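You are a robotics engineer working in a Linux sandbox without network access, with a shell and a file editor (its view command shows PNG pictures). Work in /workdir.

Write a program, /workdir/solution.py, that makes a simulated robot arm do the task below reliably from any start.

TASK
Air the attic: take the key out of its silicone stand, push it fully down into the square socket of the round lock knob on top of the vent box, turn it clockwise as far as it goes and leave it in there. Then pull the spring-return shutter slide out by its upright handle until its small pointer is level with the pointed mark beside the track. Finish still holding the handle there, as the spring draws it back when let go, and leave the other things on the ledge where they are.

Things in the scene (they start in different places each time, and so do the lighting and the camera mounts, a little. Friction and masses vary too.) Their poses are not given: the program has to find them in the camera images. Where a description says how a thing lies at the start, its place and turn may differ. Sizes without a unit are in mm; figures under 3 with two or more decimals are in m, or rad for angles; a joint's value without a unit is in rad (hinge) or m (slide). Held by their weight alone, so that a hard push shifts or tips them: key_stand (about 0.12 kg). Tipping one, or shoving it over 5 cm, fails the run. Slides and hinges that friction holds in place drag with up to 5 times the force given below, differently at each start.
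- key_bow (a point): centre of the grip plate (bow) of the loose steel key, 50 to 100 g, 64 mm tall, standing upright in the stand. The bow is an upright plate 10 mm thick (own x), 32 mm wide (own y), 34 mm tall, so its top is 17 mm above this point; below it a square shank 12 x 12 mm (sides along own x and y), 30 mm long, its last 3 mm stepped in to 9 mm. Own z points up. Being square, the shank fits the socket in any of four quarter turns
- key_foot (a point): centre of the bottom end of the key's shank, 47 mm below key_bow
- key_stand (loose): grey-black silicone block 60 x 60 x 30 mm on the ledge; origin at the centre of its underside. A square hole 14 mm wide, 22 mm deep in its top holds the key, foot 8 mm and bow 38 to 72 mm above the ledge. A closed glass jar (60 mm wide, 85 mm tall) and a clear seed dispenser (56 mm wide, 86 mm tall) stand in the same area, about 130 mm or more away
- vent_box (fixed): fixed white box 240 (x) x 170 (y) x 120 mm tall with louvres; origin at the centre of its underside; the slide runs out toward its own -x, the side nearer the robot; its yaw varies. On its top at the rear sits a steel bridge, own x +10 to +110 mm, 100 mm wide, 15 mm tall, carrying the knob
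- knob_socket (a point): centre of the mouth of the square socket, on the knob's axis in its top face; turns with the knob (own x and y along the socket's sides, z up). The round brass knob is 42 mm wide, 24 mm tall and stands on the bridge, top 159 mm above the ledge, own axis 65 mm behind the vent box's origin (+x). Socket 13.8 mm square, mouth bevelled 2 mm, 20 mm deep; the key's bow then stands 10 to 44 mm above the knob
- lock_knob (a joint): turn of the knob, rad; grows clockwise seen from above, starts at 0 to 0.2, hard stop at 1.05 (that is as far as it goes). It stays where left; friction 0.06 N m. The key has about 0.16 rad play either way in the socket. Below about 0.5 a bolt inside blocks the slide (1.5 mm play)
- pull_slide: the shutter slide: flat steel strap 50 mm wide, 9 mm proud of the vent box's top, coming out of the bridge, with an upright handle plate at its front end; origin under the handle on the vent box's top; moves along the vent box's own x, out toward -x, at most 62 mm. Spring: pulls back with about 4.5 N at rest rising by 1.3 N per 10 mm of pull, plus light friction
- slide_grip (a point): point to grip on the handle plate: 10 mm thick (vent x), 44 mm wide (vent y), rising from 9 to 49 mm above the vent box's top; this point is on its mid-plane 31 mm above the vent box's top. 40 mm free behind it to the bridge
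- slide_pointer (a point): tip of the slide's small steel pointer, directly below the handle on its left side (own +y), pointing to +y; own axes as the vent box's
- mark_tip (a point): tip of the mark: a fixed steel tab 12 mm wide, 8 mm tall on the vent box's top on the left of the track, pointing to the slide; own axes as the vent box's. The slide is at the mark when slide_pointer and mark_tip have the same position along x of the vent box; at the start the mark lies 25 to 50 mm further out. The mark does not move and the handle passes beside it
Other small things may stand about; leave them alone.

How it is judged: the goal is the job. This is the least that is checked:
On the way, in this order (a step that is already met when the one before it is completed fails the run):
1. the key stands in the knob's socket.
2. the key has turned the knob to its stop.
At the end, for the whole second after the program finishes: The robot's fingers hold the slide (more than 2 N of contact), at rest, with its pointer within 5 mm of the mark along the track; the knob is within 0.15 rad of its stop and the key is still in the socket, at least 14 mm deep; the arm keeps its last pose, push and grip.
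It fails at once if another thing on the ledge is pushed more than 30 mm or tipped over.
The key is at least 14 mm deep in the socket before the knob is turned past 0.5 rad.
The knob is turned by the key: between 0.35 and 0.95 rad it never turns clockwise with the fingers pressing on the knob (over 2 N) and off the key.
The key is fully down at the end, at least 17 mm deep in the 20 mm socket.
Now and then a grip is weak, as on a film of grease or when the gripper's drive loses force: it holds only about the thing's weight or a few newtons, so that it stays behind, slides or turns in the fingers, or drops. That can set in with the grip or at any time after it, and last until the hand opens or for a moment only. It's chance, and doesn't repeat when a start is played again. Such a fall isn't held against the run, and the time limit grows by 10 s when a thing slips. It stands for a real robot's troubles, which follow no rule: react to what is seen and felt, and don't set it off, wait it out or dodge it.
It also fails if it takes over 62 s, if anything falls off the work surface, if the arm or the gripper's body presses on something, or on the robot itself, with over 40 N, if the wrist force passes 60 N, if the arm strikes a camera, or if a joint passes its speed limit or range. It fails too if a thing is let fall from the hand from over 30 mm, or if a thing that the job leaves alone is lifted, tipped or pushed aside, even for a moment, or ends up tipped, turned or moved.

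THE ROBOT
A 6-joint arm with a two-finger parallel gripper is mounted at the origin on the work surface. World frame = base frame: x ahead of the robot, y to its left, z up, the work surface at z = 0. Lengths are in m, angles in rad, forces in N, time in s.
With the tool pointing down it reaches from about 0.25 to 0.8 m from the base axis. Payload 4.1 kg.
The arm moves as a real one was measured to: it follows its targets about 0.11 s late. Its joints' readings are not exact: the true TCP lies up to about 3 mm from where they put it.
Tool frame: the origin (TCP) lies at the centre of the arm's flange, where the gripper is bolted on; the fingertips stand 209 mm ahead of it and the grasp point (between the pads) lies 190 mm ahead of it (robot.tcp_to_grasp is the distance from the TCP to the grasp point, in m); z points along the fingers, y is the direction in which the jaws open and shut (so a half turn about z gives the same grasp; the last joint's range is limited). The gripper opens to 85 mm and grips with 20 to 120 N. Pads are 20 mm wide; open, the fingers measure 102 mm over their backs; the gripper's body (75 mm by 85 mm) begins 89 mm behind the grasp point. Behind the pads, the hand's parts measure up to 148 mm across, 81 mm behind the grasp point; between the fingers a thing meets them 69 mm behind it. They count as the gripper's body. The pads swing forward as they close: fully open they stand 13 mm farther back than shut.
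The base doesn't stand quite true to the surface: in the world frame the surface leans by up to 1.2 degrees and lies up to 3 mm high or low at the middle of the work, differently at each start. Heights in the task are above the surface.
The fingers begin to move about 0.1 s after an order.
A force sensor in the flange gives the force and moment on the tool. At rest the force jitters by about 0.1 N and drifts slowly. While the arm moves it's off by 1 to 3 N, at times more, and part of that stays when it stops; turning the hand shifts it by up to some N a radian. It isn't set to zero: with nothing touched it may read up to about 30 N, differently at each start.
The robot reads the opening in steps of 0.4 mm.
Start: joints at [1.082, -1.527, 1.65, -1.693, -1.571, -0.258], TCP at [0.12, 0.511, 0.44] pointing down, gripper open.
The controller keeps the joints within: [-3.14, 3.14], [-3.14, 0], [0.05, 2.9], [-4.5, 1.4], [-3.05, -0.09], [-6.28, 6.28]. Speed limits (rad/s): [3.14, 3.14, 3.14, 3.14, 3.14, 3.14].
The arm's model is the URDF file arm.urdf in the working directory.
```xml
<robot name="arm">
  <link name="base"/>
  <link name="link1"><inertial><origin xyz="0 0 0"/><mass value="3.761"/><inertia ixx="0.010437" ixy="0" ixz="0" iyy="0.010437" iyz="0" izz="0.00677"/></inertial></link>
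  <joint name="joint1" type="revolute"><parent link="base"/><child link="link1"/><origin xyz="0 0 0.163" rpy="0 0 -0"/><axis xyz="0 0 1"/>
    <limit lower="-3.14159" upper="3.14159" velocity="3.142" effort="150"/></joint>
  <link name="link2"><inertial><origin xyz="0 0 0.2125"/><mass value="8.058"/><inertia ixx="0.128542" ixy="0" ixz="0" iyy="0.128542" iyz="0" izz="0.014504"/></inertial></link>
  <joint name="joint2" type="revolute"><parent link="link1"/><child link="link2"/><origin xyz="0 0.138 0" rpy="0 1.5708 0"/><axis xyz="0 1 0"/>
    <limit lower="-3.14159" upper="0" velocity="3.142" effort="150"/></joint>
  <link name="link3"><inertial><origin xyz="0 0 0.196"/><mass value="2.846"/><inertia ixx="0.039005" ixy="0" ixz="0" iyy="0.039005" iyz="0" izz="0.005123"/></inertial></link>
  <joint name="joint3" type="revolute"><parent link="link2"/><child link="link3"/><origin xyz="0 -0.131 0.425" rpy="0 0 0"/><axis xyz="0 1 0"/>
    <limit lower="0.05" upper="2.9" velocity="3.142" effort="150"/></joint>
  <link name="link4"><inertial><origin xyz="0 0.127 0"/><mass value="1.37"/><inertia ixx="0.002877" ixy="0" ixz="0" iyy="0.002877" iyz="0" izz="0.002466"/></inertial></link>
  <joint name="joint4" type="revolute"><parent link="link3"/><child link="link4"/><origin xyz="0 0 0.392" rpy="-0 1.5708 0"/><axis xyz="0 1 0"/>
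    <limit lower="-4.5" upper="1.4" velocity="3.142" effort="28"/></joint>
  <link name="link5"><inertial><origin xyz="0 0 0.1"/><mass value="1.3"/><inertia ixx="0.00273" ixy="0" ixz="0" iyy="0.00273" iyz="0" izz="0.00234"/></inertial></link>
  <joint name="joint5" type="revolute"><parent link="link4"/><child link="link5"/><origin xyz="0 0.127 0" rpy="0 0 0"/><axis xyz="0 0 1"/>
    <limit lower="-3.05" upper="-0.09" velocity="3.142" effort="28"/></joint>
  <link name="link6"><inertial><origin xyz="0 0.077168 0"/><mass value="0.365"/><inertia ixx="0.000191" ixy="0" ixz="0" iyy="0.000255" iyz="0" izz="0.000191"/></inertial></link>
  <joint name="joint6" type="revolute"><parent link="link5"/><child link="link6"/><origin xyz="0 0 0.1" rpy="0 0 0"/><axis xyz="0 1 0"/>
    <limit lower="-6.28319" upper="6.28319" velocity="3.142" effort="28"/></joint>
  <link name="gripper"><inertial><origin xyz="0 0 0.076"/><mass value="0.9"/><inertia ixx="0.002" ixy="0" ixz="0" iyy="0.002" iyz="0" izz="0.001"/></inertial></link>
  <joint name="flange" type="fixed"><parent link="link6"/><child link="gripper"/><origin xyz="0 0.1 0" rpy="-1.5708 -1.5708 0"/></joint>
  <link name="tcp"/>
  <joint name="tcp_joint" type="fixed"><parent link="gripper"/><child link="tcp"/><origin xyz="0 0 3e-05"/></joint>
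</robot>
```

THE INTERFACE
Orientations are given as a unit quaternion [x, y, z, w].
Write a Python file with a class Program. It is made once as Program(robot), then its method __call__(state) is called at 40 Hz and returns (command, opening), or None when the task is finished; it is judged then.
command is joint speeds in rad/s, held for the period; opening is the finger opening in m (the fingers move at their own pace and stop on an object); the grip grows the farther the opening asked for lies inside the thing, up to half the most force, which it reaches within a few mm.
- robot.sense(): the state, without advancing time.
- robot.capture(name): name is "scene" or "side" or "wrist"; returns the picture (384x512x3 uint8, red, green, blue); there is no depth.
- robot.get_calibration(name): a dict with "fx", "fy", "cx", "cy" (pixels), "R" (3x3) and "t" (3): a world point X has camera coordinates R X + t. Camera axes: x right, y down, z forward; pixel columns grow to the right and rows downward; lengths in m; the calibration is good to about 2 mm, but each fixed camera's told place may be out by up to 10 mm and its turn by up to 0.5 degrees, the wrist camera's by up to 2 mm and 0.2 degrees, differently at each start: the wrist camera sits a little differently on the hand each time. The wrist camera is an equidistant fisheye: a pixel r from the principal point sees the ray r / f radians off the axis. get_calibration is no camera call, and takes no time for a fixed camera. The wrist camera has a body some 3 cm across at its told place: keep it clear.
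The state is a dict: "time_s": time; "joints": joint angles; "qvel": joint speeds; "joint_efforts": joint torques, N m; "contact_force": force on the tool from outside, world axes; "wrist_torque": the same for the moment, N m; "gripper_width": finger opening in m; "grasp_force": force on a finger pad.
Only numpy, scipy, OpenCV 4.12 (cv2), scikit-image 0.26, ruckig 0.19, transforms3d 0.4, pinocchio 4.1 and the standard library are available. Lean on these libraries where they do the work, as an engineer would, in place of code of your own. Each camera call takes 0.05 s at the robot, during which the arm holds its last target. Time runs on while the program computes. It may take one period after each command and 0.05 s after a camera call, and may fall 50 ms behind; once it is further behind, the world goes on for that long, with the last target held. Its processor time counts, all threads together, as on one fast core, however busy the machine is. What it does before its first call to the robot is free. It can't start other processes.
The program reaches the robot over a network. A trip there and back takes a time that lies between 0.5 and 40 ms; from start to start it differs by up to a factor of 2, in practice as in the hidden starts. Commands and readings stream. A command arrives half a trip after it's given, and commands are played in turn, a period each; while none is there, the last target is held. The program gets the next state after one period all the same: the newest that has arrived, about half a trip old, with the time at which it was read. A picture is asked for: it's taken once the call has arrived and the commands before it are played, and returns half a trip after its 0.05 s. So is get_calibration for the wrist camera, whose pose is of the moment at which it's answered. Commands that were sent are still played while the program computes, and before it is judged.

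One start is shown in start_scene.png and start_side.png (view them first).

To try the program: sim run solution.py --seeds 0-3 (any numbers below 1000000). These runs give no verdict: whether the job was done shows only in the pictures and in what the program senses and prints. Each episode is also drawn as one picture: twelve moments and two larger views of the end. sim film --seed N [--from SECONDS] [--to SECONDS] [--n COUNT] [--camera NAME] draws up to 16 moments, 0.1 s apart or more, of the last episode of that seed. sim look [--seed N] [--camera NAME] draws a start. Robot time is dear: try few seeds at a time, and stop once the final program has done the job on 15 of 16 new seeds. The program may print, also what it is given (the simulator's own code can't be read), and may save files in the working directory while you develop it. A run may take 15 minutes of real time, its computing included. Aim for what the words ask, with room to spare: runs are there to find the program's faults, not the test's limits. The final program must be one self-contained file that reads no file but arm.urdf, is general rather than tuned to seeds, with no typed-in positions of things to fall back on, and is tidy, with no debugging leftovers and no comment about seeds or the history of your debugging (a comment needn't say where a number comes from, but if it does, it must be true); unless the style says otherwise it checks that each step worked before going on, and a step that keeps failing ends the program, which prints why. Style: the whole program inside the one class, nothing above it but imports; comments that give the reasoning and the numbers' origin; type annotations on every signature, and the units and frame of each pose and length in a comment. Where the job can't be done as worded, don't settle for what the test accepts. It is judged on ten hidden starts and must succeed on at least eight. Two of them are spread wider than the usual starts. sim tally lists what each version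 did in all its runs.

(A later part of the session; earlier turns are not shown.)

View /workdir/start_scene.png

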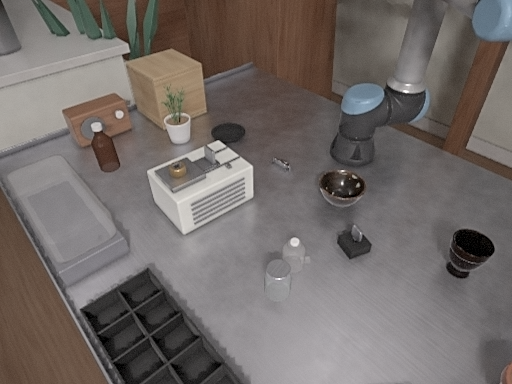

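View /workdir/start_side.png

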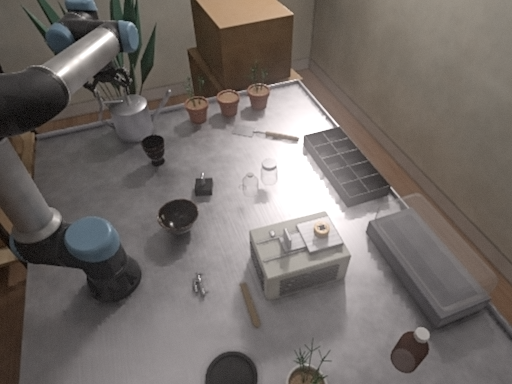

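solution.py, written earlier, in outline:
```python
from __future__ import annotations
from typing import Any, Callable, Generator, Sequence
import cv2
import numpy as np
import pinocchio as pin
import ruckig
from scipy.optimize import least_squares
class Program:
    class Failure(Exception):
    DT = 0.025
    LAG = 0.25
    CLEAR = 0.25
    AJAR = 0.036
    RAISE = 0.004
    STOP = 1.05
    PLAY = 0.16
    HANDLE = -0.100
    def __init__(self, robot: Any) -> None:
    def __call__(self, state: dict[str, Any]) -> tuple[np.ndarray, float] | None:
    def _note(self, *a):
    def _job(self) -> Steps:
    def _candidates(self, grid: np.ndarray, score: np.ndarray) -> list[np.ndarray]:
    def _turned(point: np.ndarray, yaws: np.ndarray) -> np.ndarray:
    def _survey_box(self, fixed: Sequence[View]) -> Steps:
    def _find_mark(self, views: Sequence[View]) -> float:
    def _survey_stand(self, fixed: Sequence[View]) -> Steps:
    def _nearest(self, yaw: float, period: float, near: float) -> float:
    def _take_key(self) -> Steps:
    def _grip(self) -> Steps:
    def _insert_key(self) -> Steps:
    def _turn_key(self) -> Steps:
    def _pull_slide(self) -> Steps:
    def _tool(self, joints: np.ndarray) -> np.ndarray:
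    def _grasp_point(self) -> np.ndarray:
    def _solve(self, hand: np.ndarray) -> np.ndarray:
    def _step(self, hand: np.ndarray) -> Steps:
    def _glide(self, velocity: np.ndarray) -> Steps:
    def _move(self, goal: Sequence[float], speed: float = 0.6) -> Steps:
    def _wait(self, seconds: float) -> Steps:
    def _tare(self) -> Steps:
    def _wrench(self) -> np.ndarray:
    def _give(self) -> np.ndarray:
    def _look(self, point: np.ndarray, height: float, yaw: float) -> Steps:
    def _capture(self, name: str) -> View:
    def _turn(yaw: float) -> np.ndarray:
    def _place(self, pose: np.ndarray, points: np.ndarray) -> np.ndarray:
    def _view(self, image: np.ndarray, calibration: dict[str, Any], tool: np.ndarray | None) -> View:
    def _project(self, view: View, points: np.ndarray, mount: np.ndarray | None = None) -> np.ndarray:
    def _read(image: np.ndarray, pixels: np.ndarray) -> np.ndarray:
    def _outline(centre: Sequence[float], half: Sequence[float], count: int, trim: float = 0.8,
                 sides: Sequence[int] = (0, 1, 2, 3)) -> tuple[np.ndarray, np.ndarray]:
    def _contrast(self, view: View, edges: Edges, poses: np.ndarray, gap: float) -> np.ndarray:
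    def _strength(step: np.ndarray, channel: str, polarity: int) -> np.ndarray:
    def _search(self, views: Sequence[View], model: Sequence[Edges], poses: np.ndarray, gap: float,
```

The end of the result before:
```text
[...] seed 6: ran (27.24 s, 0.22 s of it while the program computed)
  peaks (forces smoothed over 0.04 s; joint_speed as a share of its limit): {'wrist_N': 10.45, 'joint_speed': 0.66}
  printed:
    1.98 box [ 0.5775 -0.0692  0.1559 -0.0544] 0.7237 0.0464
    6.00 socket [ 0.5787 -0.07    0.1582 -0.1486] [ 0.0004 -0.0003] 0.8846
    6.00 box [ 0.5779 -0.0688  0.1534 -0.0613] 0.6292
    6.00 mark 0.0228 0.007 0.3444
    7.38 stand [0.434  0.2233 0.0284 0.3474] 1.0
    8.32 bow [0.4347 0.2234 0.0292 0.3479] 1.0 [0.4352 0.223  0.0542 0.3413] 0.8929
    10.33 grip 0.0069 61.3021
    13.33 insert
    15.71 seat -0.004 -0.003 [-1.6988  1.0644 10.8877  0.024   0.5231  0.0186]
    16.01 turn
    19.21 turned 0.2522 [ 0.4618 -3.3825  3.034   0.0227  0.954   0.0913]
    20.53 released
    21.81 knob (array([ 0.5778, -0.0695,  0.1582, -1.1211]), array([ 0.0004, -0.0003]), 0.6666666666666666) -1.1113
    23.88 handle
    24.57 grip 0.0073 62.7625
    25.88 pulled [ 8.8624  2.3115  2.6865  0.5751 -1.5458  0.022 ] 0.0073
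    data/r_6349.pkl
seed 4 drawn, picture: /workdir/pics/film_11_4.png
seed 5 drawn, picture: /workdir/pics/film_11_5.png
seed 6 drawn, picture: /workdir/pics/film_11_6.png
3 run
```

```bash
cd /workdir; cat > dev/lg.py <<'E'
import sys,pickle,numpy as np
sh,log,notes,info=pickle.load(open(f'data/r_{sys.argv[1]}.pkl','rb')); L=np.array(log); a,b,k=float(sys.argv[2]),float(sys.argv[3]),int(sys.argv[4])
M=L[(L[:,0]>=a)&(L[:,0]<=b)]
print('t | hand dx dy dz(mm) dyaw | lag xyz | F | M | w gf')
for r in M[::k]: print('%.2f |%6.1f%6.1f%6.1f%7.3f |%5.1f%5.1f%5.1f |%6.1f%6.1f%6.1f |%6.2f%6.2f%6.2f |%5.1f%5.1f %.3f'%(r[0],*(r[1:4]-M[0,1:4])*1e3,r[4]-M[0,4],*(r[6:9]-r[1:4])*1e3,*r[9:15],r[15]*1e3,r[16],r[18]))
E
python3 dev/lg.py 6349 13.3 20.6 4; python3 dev/lg.py 6349 23.8 26 4
```

View /workdir/pics/film_11_6.png

```text
t | hand dx dy dz(mm) dyaw | lag xyz | F | M | w gf
13.31 |   0.0   0.0   0.0  0.000 | -0.0  0.0 -0.1 |  -7.1  16.9   1.2 |  0.47  0.16  0.22 |  6.9 60.6 0.000
13.41 |   0.0   0.0  -1.5  0.000 | -0.0  0.0  1.3 |  -0.3  -0.2   0.2 | -0.01  0.02 -0.00 |  6.9 60.6 -0.000
13.51 |   0.0   0.0  -3.5  0.000 | -0.0  0.0  2.0 |   0.0   0.5  -0.2 |  0.01  0.00 -0.00 |  6.9 60.6 -0.000
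13.61 |   0.0   0.0  -5.4  0.000 | -0.0  0.0  2.1 |  -0.3   0.3   0.5 | -0.03 -0.02  0.01 |  6.9 60.6 -0.000
13.71 |   0.0   0.0  -7.4  0.000 | -0.0  0.0  2.0 |  -0.4  -0.1   0.0 | -0.02 -0.01 -0.00 |  6.9 60.6 -0.000
13.81 |   0.0   0.0  -9.3  0.000 | -0.0  0.0  2.0 |  -0.3   0.0   0.7 | -0.02  0.02 -0.01 |  6.9 60.6 0.000
13.91 |   0.0   0.0 -11.2  0.000 | -0.0  0.0  2.0 |  -0.2  -0.3   0.3 | -0.02  0.01 -0.01 |  6.9 60.6 -0.000
14.01 |   0.0   0.0 -13.2  0.000 | -0.0  0.0  2.1 |  -0.3   0.2   0.1 | -0.02 -0.00  0.00 |  6.9 60.6 -0.000
14.11 |   0.0   0.0 -15.1  0.000 | -0.0 -0.0  2.1 |  -1.0   0.0   0.6 | -0.24  0.05 -0.00 |  6.9 60.6 -0.000
14.21 |   0.0   0.0 -17.0  0.000 | -0.0 -0.1  2.0 |  -0.2   0.2   0.6 | -0.22  0.02  0.03 |  6.9 60.6 -0.000
14.31 |   0.0   0.0 -19.0  0.000 | -0.0 -0.1  2.0 |  -0.7   0.6   1.1 | -0.25  0.02  0.02 |  6.9 60.6 -0.000
14.41 |   0.0   0.0 -20.9  0.000 | -0.0 -0.1  2.0 |  -1.0   0.3   1.0 | -0.27  0.02  0.02 |  6.9 60.6 -0.000
14.51 |   0.0   0.0 -22.5  0.000 | -0.0 -0.1  1.7 |  -0.8  -0.1   0.7 | -0.24  0.04  0.00 |  6.9 60.6 -0.000
14.61 |   0.0   0.0 -23.2  0.000 | -0.1 -0.1  0.9 |  -0.9  -0.4   1.2 | -0.26  0.04 -0.01 |  6.9 60.6 -0.000
14.71 |   0.0   0.0 -24.0  0.000 | -0.1 -0.1  0.7 |   0.0  -0.8   1.0 | -0.26  0.01 -0.02 |  6.9 60.6 -0.000
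14.81 |   0.0   0.0 -24.7  0.000 | -0.0 -0.1  0.7 |   0.0  -0.7   1.1 | -0.26  0.01 -0.01 |  6.9 60.6 -0.000
14.91 |   0.0   0.0 -25.4  0.000 | -0.0 -0.1  0.7 |  -0.5   0.1   1.1 | -0.26  0.00  0.01 |  6.9 60.6 -0.000
15.01 |   0.0   0.0 -26.2  0.000 | -0.0 -0.1  0.7 |  -0.1  -0.3   0.6 | -0.24  0.01  0.02 |  6.9 60.6 -0.000
15.11 |   0.0   0.0 -26.9  0.000 | -0.0 -0.1  0.8 |  -0.4   0.1   0.7 | -0.25  0.04  0.02 |  6.9 60.6 -0.000
15.21 |   0.0   0.0 -27.7  0.000 | -0.0 -0.1  0.8 |   0.0  -0.7   0.8 | -0.26  0.01 -0.00 |  6.9 60.6 -0.000
15.31 |   0.0   0.0 -28.4  0.000 | -0.0 -0.1  0.7 |   0.1  -1.0   0.8 | -0.24  0.00  0.02 |  6.9 60.6 -0.000
15.41 |   0.0   0.0 -29.2  0.000 | -0.0 -0.1  0.7 |   0.6   0.2   1.0 | -0.22  0.02  0.03 |  6.9 60.6 -0.000
15.51 |   0.0   0.0 -29.9  0.000 | -0.0 -0.1  0.8 |   0.0  -0.3   0.7 | -0.23  0.02  0.01 |  6.9 60.6 -0.000
15.61 |   0.0   0.0 -30.7  0.000 |  0.0 -0.1  0.8 |  -1.1   0.2   5.5 | -0.10  0.31 -0.00 |  6.9 61.2 -0.000
15.71 |   0.0   0.0 -31.0  0.000 |  0.2 -0.1  1.0 |  -1.7   1.1  10.9 |  0.02  0.52  0.02 |  6.9 61.7 -0.000
15.81 |   0.0   0.0 -30.8  0.000 |  0.3 -0.2  0.8 |  -1.9   1.4  11.7 |  0.05  0.62  0.02 |  6.9 61.8 -0.000
15.91 |   0.0   0.0 -30.5  0.000 |  0.3 -0.1  0.6 |  -0.7   1.2   9.1 |  0.01  0.34  0.04 |  6.9 61.6 -0.000
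16.01 |   0.0   0.0 -30.4  0.000 |  0.3 -0.1  0.5 |  -0.2   0.5   7.1 | -0.07  0.12  0.04 |  6.9 61.4 -0.000
16.11 |   0.0   0.0 -30.3 -0.080 |  0.2 -0.1  0.4 |  -0.3   0.1   6.9 | -0.25  0.04  0.04 |  6.9 61.2 -0.066
16.21 |   0.0   0.0 -30.2 -0.160 |  0.2 -0.3  0.3 |  -0.7  -2.7   5.4 | -0.78  0.20 -0.01 |  6.9 61.1 -0.084
16.31 |   0.0  -0.0 -30.1 -0.240 |  0.1 -0.5  0.3 |  -0.3  -4.4   3.1 | -1.34  0.08 -0.07 |  6.9 61.0 -0.087
16.41 |   0.0  -0.1 -30.1 -0.320 |  0.1 -0.6  0.3 |   1.4  -3.8   3.1 | -1.38  0.12  0.19 |  6.9 61.2 -0.088
16.51 |   0.0  -0.1 -30.1 -0.400 |  0.1 -0.5  0.3 |   0.6  -3.4   3.6 | -1.31  0.21  0.15 |  6.9 61.2 -0.088
16.61 |   0.0  -0.1 -30.1 -0.480 |  0.1 -0.5  0.3 |   1.1  -5.9   2.4 | -1.30  0.26  0.09 |  6.9 61.2 -0.088
16.71 |   0.0  -0.2 -30.0 -0.560 |  0.0 -0.5  0.2 |   1.8  -5.2   4.4 | -1.27  0.33  0.06 |  6.9 61.2 -0.088
16.81 |   0.0  -0.2 -30.0 -0.640 |  0.0 -0.4  0.2 |   0.5  -3.9   3.1 | -1.15  0.44 -0.04 |  6.9 61.2 -0.088
16.91 |   0.0  -0.2 -30.0 -0.720 | -0.0 -0.4  0.2 |   1.6  -3.5   4.4 | -1.05  0.46 -0.04 |  6.9 61.2 -0.088
17.01 |   0.0  -0.3 -30.0 -0.800 | -0.0 -0.4  0.2 |   0.6  -6.0   3.1 | -1.03  0.54 -0.07 |  6.9 61.2 -0.088
17.11 |   0.0  -0.3 -29.9 -0.880 | -0.1 -0.3  0.2 |   0.7  -4.0   4.6 | -0.94  0.61 -0.11 |  6.9 61.2 -0.088
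17.21 |   0.0  -0.4 -29.9 -0.960 | -0.1 -0.3  0.1 |   0.1  -4.3   3.5 | -0.85  0.66 -0.16 |  6.9 61.2 -0.088
17.31 |   0.0  -0.4 -29.9 -0.995 | -0.1 -0.3  0.1 |   0.7  -3.7   3.5 | -0.77  0.70 -0.21 |  6.9 61.2 -0.047
17.41 |   0.0  -0.4 -29.9 -1.015 | -0.1 -0.2  0.1 |   1.3  -3.6   3.3 | -0.73  0.74 -0.21 |  6.9 61.2 -0.027
17.51 |   0.0  -0.4 -29.9 -1.035 | -0.1 -0.2  0.1 |   1.5  -4.1   3.4 | -0.69  0.74 -0.22 |  6.9 61.2 -0.023
17.61 |   0.0  -0.5 -29.9 -1.055 | -0.1 -0.2  0.1 |   0.6  -4.2   2.4 | -0.59  0.75 -0.25 |  6.9 61.2 -0.022
17.71 |   0.0  -0.5 -29.9 -1.075 | -0.1 -0.2  0.1 |   1.2  -3.8   2.6 | -0.54  0.77 -0.24 |  6.9 61.2 -0.022
17.81 |   0.0  -0.5 -29.9 -1.095 | -0.1 -0.1  0.1 |   0.7  -4.2   3.2 | -0.48  0.79 -0.25 |  6.9 61.2 -0.022
17.91 |   0.0  -0.6 -29.8 -1.115 | -0.1 -0.1  0.1 |   0.8  -4.0   3.9 | -0.44  0.80 -0.24 |  6.9 61.2 -0.022
18.01 |   0.0  -0.6 -29.8 -1.135 | -0.1 -0.1  0.1 |   0.3  -4.0   3.0 | -0.37  0.82 -0.27 |  6.9 61.2 -0.022
18.11 |   0.0  -0.6 -29.8 -1.155 | -0.1 -0.1  0.1 |   0.5  -4.2   2.8 | -0.32  0.84 -0.27 |  6.9 61.2 -0.022
18.21 |   0.0  -0.6 -29.8 -1.175 | -0.1 -0.0  0.1 |   1.0  -3.3   3.9 | -0.30  0.84 -0.30 |  6.9 61.2 -0.022
18.31 |   0.0  -0.7 -29.8 -1.195 | -0.2 -0.0  0.0 |   0.5  -3.8   4.2 | -0.27  0.83 -0.28 |  6.9 61.2 -0.022
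18.41 |   0.0  -0.7 -29.8 -1.215 | -0.2  0.0  0.0 |   0.9  -3.2   3.7 | -0.22  0.81 -0.28 |  6.9 61.2 -0.022
18.51 |   0.0  -0.7 -29.8 -1.235 | -0.2  0.0  0.0 |   0.8  -3.3   3.5 | -0.17  0.82 -0.28 |  6.9 61.2 -0.022
18.61 |   0.0  -0.7 -29.7 -1.255 | -0.2  0.0  0.0 |   0.7  -3.3   3.2 | -0.12  0.85 -0.25 |  6.9 61.3 -0.022
18.71 |   0.0  -0.7 -29.7 -1.275 | -0.2  0.0  0.0 |   1.7  -4.1   3.4 | -0.11  0.85 -0.13 |  6.9 61.5 -0.022
18.81 |   0.0  -0.8 -29.7 -1.295 | -0.2  0.1  0.0 |   0.5  -4.2   3.4 | -0.09  0.93 -0.08 |  6.9 61.8 -0.022
18.91 |   0.0  -0.8 -29.7 -1.315 | -0.2  0.1  0.0 |   0.7  -3.8   2.8 | -0.00  0.93  0.00 |  6.9 62.1 -0.022
19.01 |   0.0  -0.8 -29.7 -1.335 | -0.2  0.1 -0.0 |  -0.6  -3.4   3.6 |  0.01  0.99  0.00 |  6.9 62.3 -0.022
19.11 |   0.0  -0.8 -29.7 -1.355 | -0.2  0.1 -0.0 |   0.9  -4.0   3.5 |  0.04  0.95  0.03 |  6.9 62.4 -0.022
19.21 |   0.0  -0.8 -29.7 -1.375 | -0.2  0.1 -0.0 |   0.5  -3.4   3.0 |  0.02  0.95  0.09 |  6.9 63.0 -0.023
19.31 |   0.0  -0.8 -29.7 -1.375 | -0.2  0.1 -0.0 |   0.8  -3.1   3.5 |  0.11  1.01 -0.01 |  6.9 62.4 -0.006
19.41 |   0.0  -0.8 -29.7 -1.375 | -0.2  0.1 -0.0 |   0.6  -3.4   4.0 |  0.10  1.03  0.03 |  6.9 62.3 -0.001
19.51 |   0.0  -0.8 -29.7 -1.365 | -0.2  0.1 -0.0 |   0.5  -3.4   3.7 |  0.10  1.05 -0.01 |  6.9 62.3 0.009
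19.61 |   0.0  -0.8 -29.7 -1.298 | -0.2  0.1 -0.0 |   1.6  -4.6   3.3 |  0.05  0.82 -0.05 |  6.9 62.0 0.061
19.71 |   0.0  -0.8 -29.7 -1.173 | -0.2  0.1 -0.0 |   0.5  -3.6   4.1 |  0.02  0.89 -0.31 |  6.9 61.2 0.122
19.81 |   0.0  -0.8 -29.7 -1.046 | -0.2  0.1 -0.0 |   1.4  -3.0   1.8 |  0.04  0.71 -0.54 |  6.9 60.9 0.135
19.91 |   0.0  -0.8 -29.7 -0.975 | -0.0  0.0  0.0 |   3.5  -2.1   0.4 | -0.07  0.01 -0.51 |  6.9 60.7 0.089
20.01 |   0.0  -0.8 -29.7 -0.963 |  0.0  0.0  0.0 |   2.8  -2.2   2.0 | -0.06 -0.01 -0.50 |  6.9 60.7 0.028
20.11 |   0.0  -0.8 -29.7 -0.963 |  0.0  0.0 -0.0 |   2.7  -1.7   1.0 | -0.04 -0.03 -0.49 |  6.9 60.7 0.005
20.21 |   0.0  -0.8 -29.7 -0.963 | -0.0  0.0 -0.0 |   2.8  -2.0   1.7 | -0.10 -0.02 -0.50 | 15.4  0.0 0.001
20.31 |   0.0  -0.8 -29.7 -0.963 |  0.0  0.0 -0.0 |   2.6  -2.3   1.6 | -0.12 -0.01 -0.48 | 30.5  0.0 0.000
20.41 |   0.0  -0.8 -29.7 -0.963 |  0.0  0.0  0.0 |   2.7  -2.2   1.2 | -0.11 -0.00 -0.49 | 35.9  0.0 0.000
20.51 |   0.0  -0.8 -29.7 -0.963 |  0.0  0.0 -0.0 |   2.6  -2.0   1.4 | -0.11 -0.01 -0.50 | 35.9  0.0 0.000
t | hand dx dy dz(mm) dyaw | lag xyz | F | M | w gf
23.80 |   0.0   0.0   0.0  0.000 | -0.0  0.0  0.0 |  -0.6   0.5   2.0 | -0.02 -0.02  0.07 | 35.9  0.0 -0.000
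23.90 |   0.0   0.0   0.0  0.000 | -0.0  0.0 -0.0 |   0.2  -0.1  -0.3 |  0.03 -0.01 -0.01 | 35.9  0.0 -0.000
24.00 |   0.0   0.0   0.0  0.000 |  0.0  0.0 -0.0 |   0.1   0.3  -0.5 |  0.01  0.01 -0.00 | 34.7  0.0 0.000
24.10 |   0.0   0.0   0.0  0.000 |  0.0  0.0 -0.0 |   0.0   0.0  -0.3 |  0.02 -0.01 -0.01 | 20.1  0.0 -0.000
24.20 |   0.0   0.0   0.0  0.000 |  0.3 -0.0  0.3 |   4.4   0.4   0.3 |  0.17 -0.60 -0.01 |  7.3 62.7 -0.000
24.30 |   0.0   0.0   0.0  0.000 |  0.3 -0.0  0.3 |   4.1  -0.2   1.6 |  0.13 -0.57 -0.02 |  7.3 62.8 -0.000
24.40 |   0.0   0.0   0.0  0.000 |  0.3 -0.0  0.3 |   4.4   0.2   1.6 |  0.12 -0.58 -0.01 |  7.3 62.8 -0.000
24.50 |   0.0   0.0   0.0  0.000 |  0.3 -0.0  0.3 |   4.0  -0.0   1.6 |  0.10 -0.58 -0.03 |  7.3 62.8 -0.000
24.60 |  -1.0   0.1   0.0  0.000 |  1.3 -0.1  0.3 |   4.0  -0.0   1.5 |  0.12 -0.57 -0.02 |  7.3 62.8 0.001
24.70 |  -5.0   0.3   0.0  0.000 |  4.2 -0.3  0.3 |   5.2  -0.5   1.8 |  0.07 -0.91 -0.03 |  7.3 62.6 0.003
24.80 |  -9.0   0.6   0.0  0.000 |  4.7 -0.3  0.3 |   5.3  -0.1   1.1 |  0.15 -1.00  0.01 |  7.3 62.5 0.003
24.90 | -13.0   0.8   0.0  0.000 |  4.9 -0.3  0.3 |   7.3   1.1   1.1 |  0.28 -1.11  0.01 |  7.3 62.4 0.003
25.00 | -17.0   1.1   0.0  0.000 |  4.9 -0.2  0.4 |   7.4   0.7   1.4 |  0.39 -1.27 -0.02 |  7.3 62.4 0.003
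25.10 | -20.3   1.3   0.0  0.000 |  4.4 -0.2  0.4 |   8.8   2.5   2.0 |  0.51 -1.38  0.03 |  7.3 62.4 0.003
25.20 | -21.8   1.4   0.0  0.000 |  2.7 -0.1  0.5 |   8.3   2.9   2.9 |  0.54 -1.44  0.02 |  7.3 62.3 0.002
25.30 | -22.4   1.4   0.0  0.000 |  1.6  0.0  0.5 |   8.1   2.3   3.8 |  0.59 -1.48  0.00 |  7.3 62.4 0.001
25.40 | -22.6   1.4   0.0  0.000 |  1.1  0.0  0.5 |   8.7   2.6   3.3 |  0.60 -1.53  0.02 |  7.3 62.4 0.000
25.50 | -22.7   1.5   0.0  0.000 |  0.9  0.1  0.5 |   8.6   2.2   3.3 |  0.57 -1.51  0.01 |  7.3 62.4 0.000
25.60 | -22.7   1.5   0.0  0.000 |  0.7  0.1  0.5 |   9.0   2.5   3.1 |  0.57 -1.54  0.03 |  7.3 62.4 0.000
25.70 | -22.7   1.5   0.0  0.000 |  0.7  0.1  0.5 |   8.9   2.9   3.1 |  0.58 -1.54  0.02 |  7.3 62.4 0.000
25.80 | -22.7   1.5   0.0  0.000 |  0.7  0.1  0.5 |   8.7   2.8   2.9 |  0.57 -1.56  0.02 |  7.3 62.4 0.000
```

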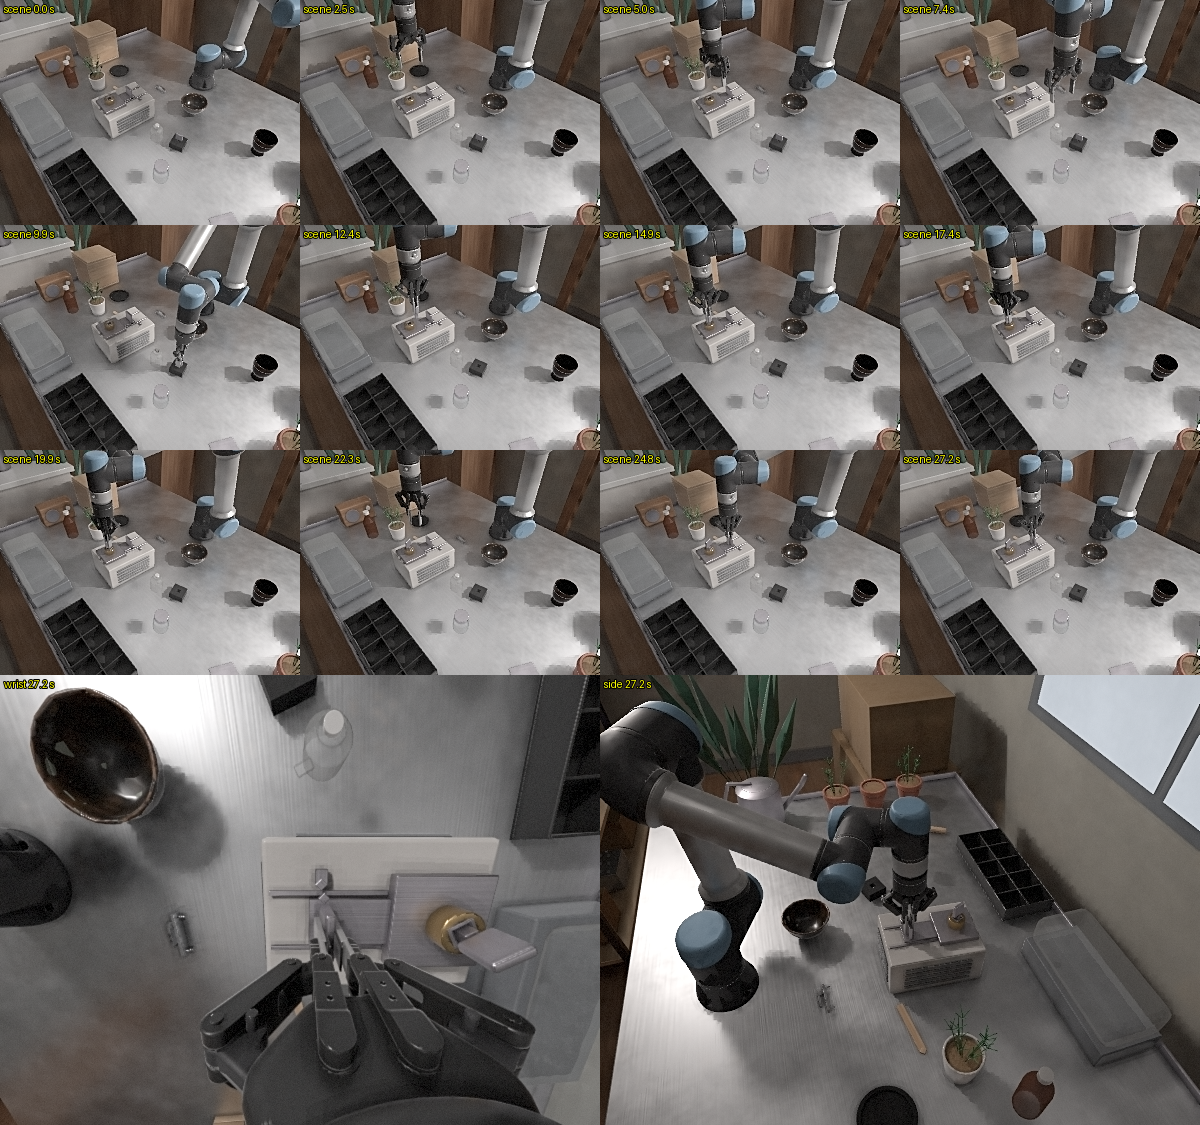

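```bash
cd /workdir; cat > dev/off.py <<'E'
import sys; sys.path.insert(0,'.')
from solution import *
import pickle,time,glob
np.set_printoptions(precision=4,suppress=True,linewidth=160)
_s=pickle.load(open('data/p2_4117.pkl','rb'))[0][2]
class Fake:
    tcp_to_grasp=.1897
    def sense(s): return dict(joints=_s['q'],time_s=0)
    def get_calibration(s,n): return _s['c']
s=Program(Fake())
s._note=lambda *a: print('   ',*a)
def load(f):
    sh,log,notes,info=pickle.load(open(f,'rb'))
    for k,v in info.items(): setattr(s,k,v)
    return [s._view(h['im'],h['c'],h['T'][:3,:3] if h['name']=='wrist' else None)|{'im':h['im'],'time':h['t'],'T':h['T']} for h in sh]
def rect(h,pose,c,hx,hy,res):
    U,V=np.meshgrid(np.arange(-hx,hx,res),np.arange(hy,-hy,-res)); p=s._project(h,s._place(pose,np.stack([U,V,0*U],-1)+c)).astype(np.float32)
    return cv2.remap(h['im'],p,None,cv2.INTER_CUBIC)
def save(rows,fn='pics/t.png'):
    w=max(r.shape[1] for r in rows)
    cv2.imwrite(fn,np.vstack([np.pad(r,((0,0),(0,w-r.shape[1]),(0,0))) for r in rows])[...,::-1])
E
cat > dev/t3.py <<'E'
from off import *
rows=[]
for f in sorted(glob.glob('data/r_*')):
    V=load(f); r=[]
    for h in V[2:4]+[V[5],V[-1]]:
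        im=rect(h,s.box,[-.13,.04,-.031],.04,.03,.0002)
        for d in (-.006,.006): x=int((s.mark+d+.17)/.0002); cv2.line(im,(x,0),(x,30),(255,0,0))
        r.append(im)
    rows.append(np.hstack(r))
save(rows)
E
python3 dev/t3.py
```

View /workdir/pics/t.png

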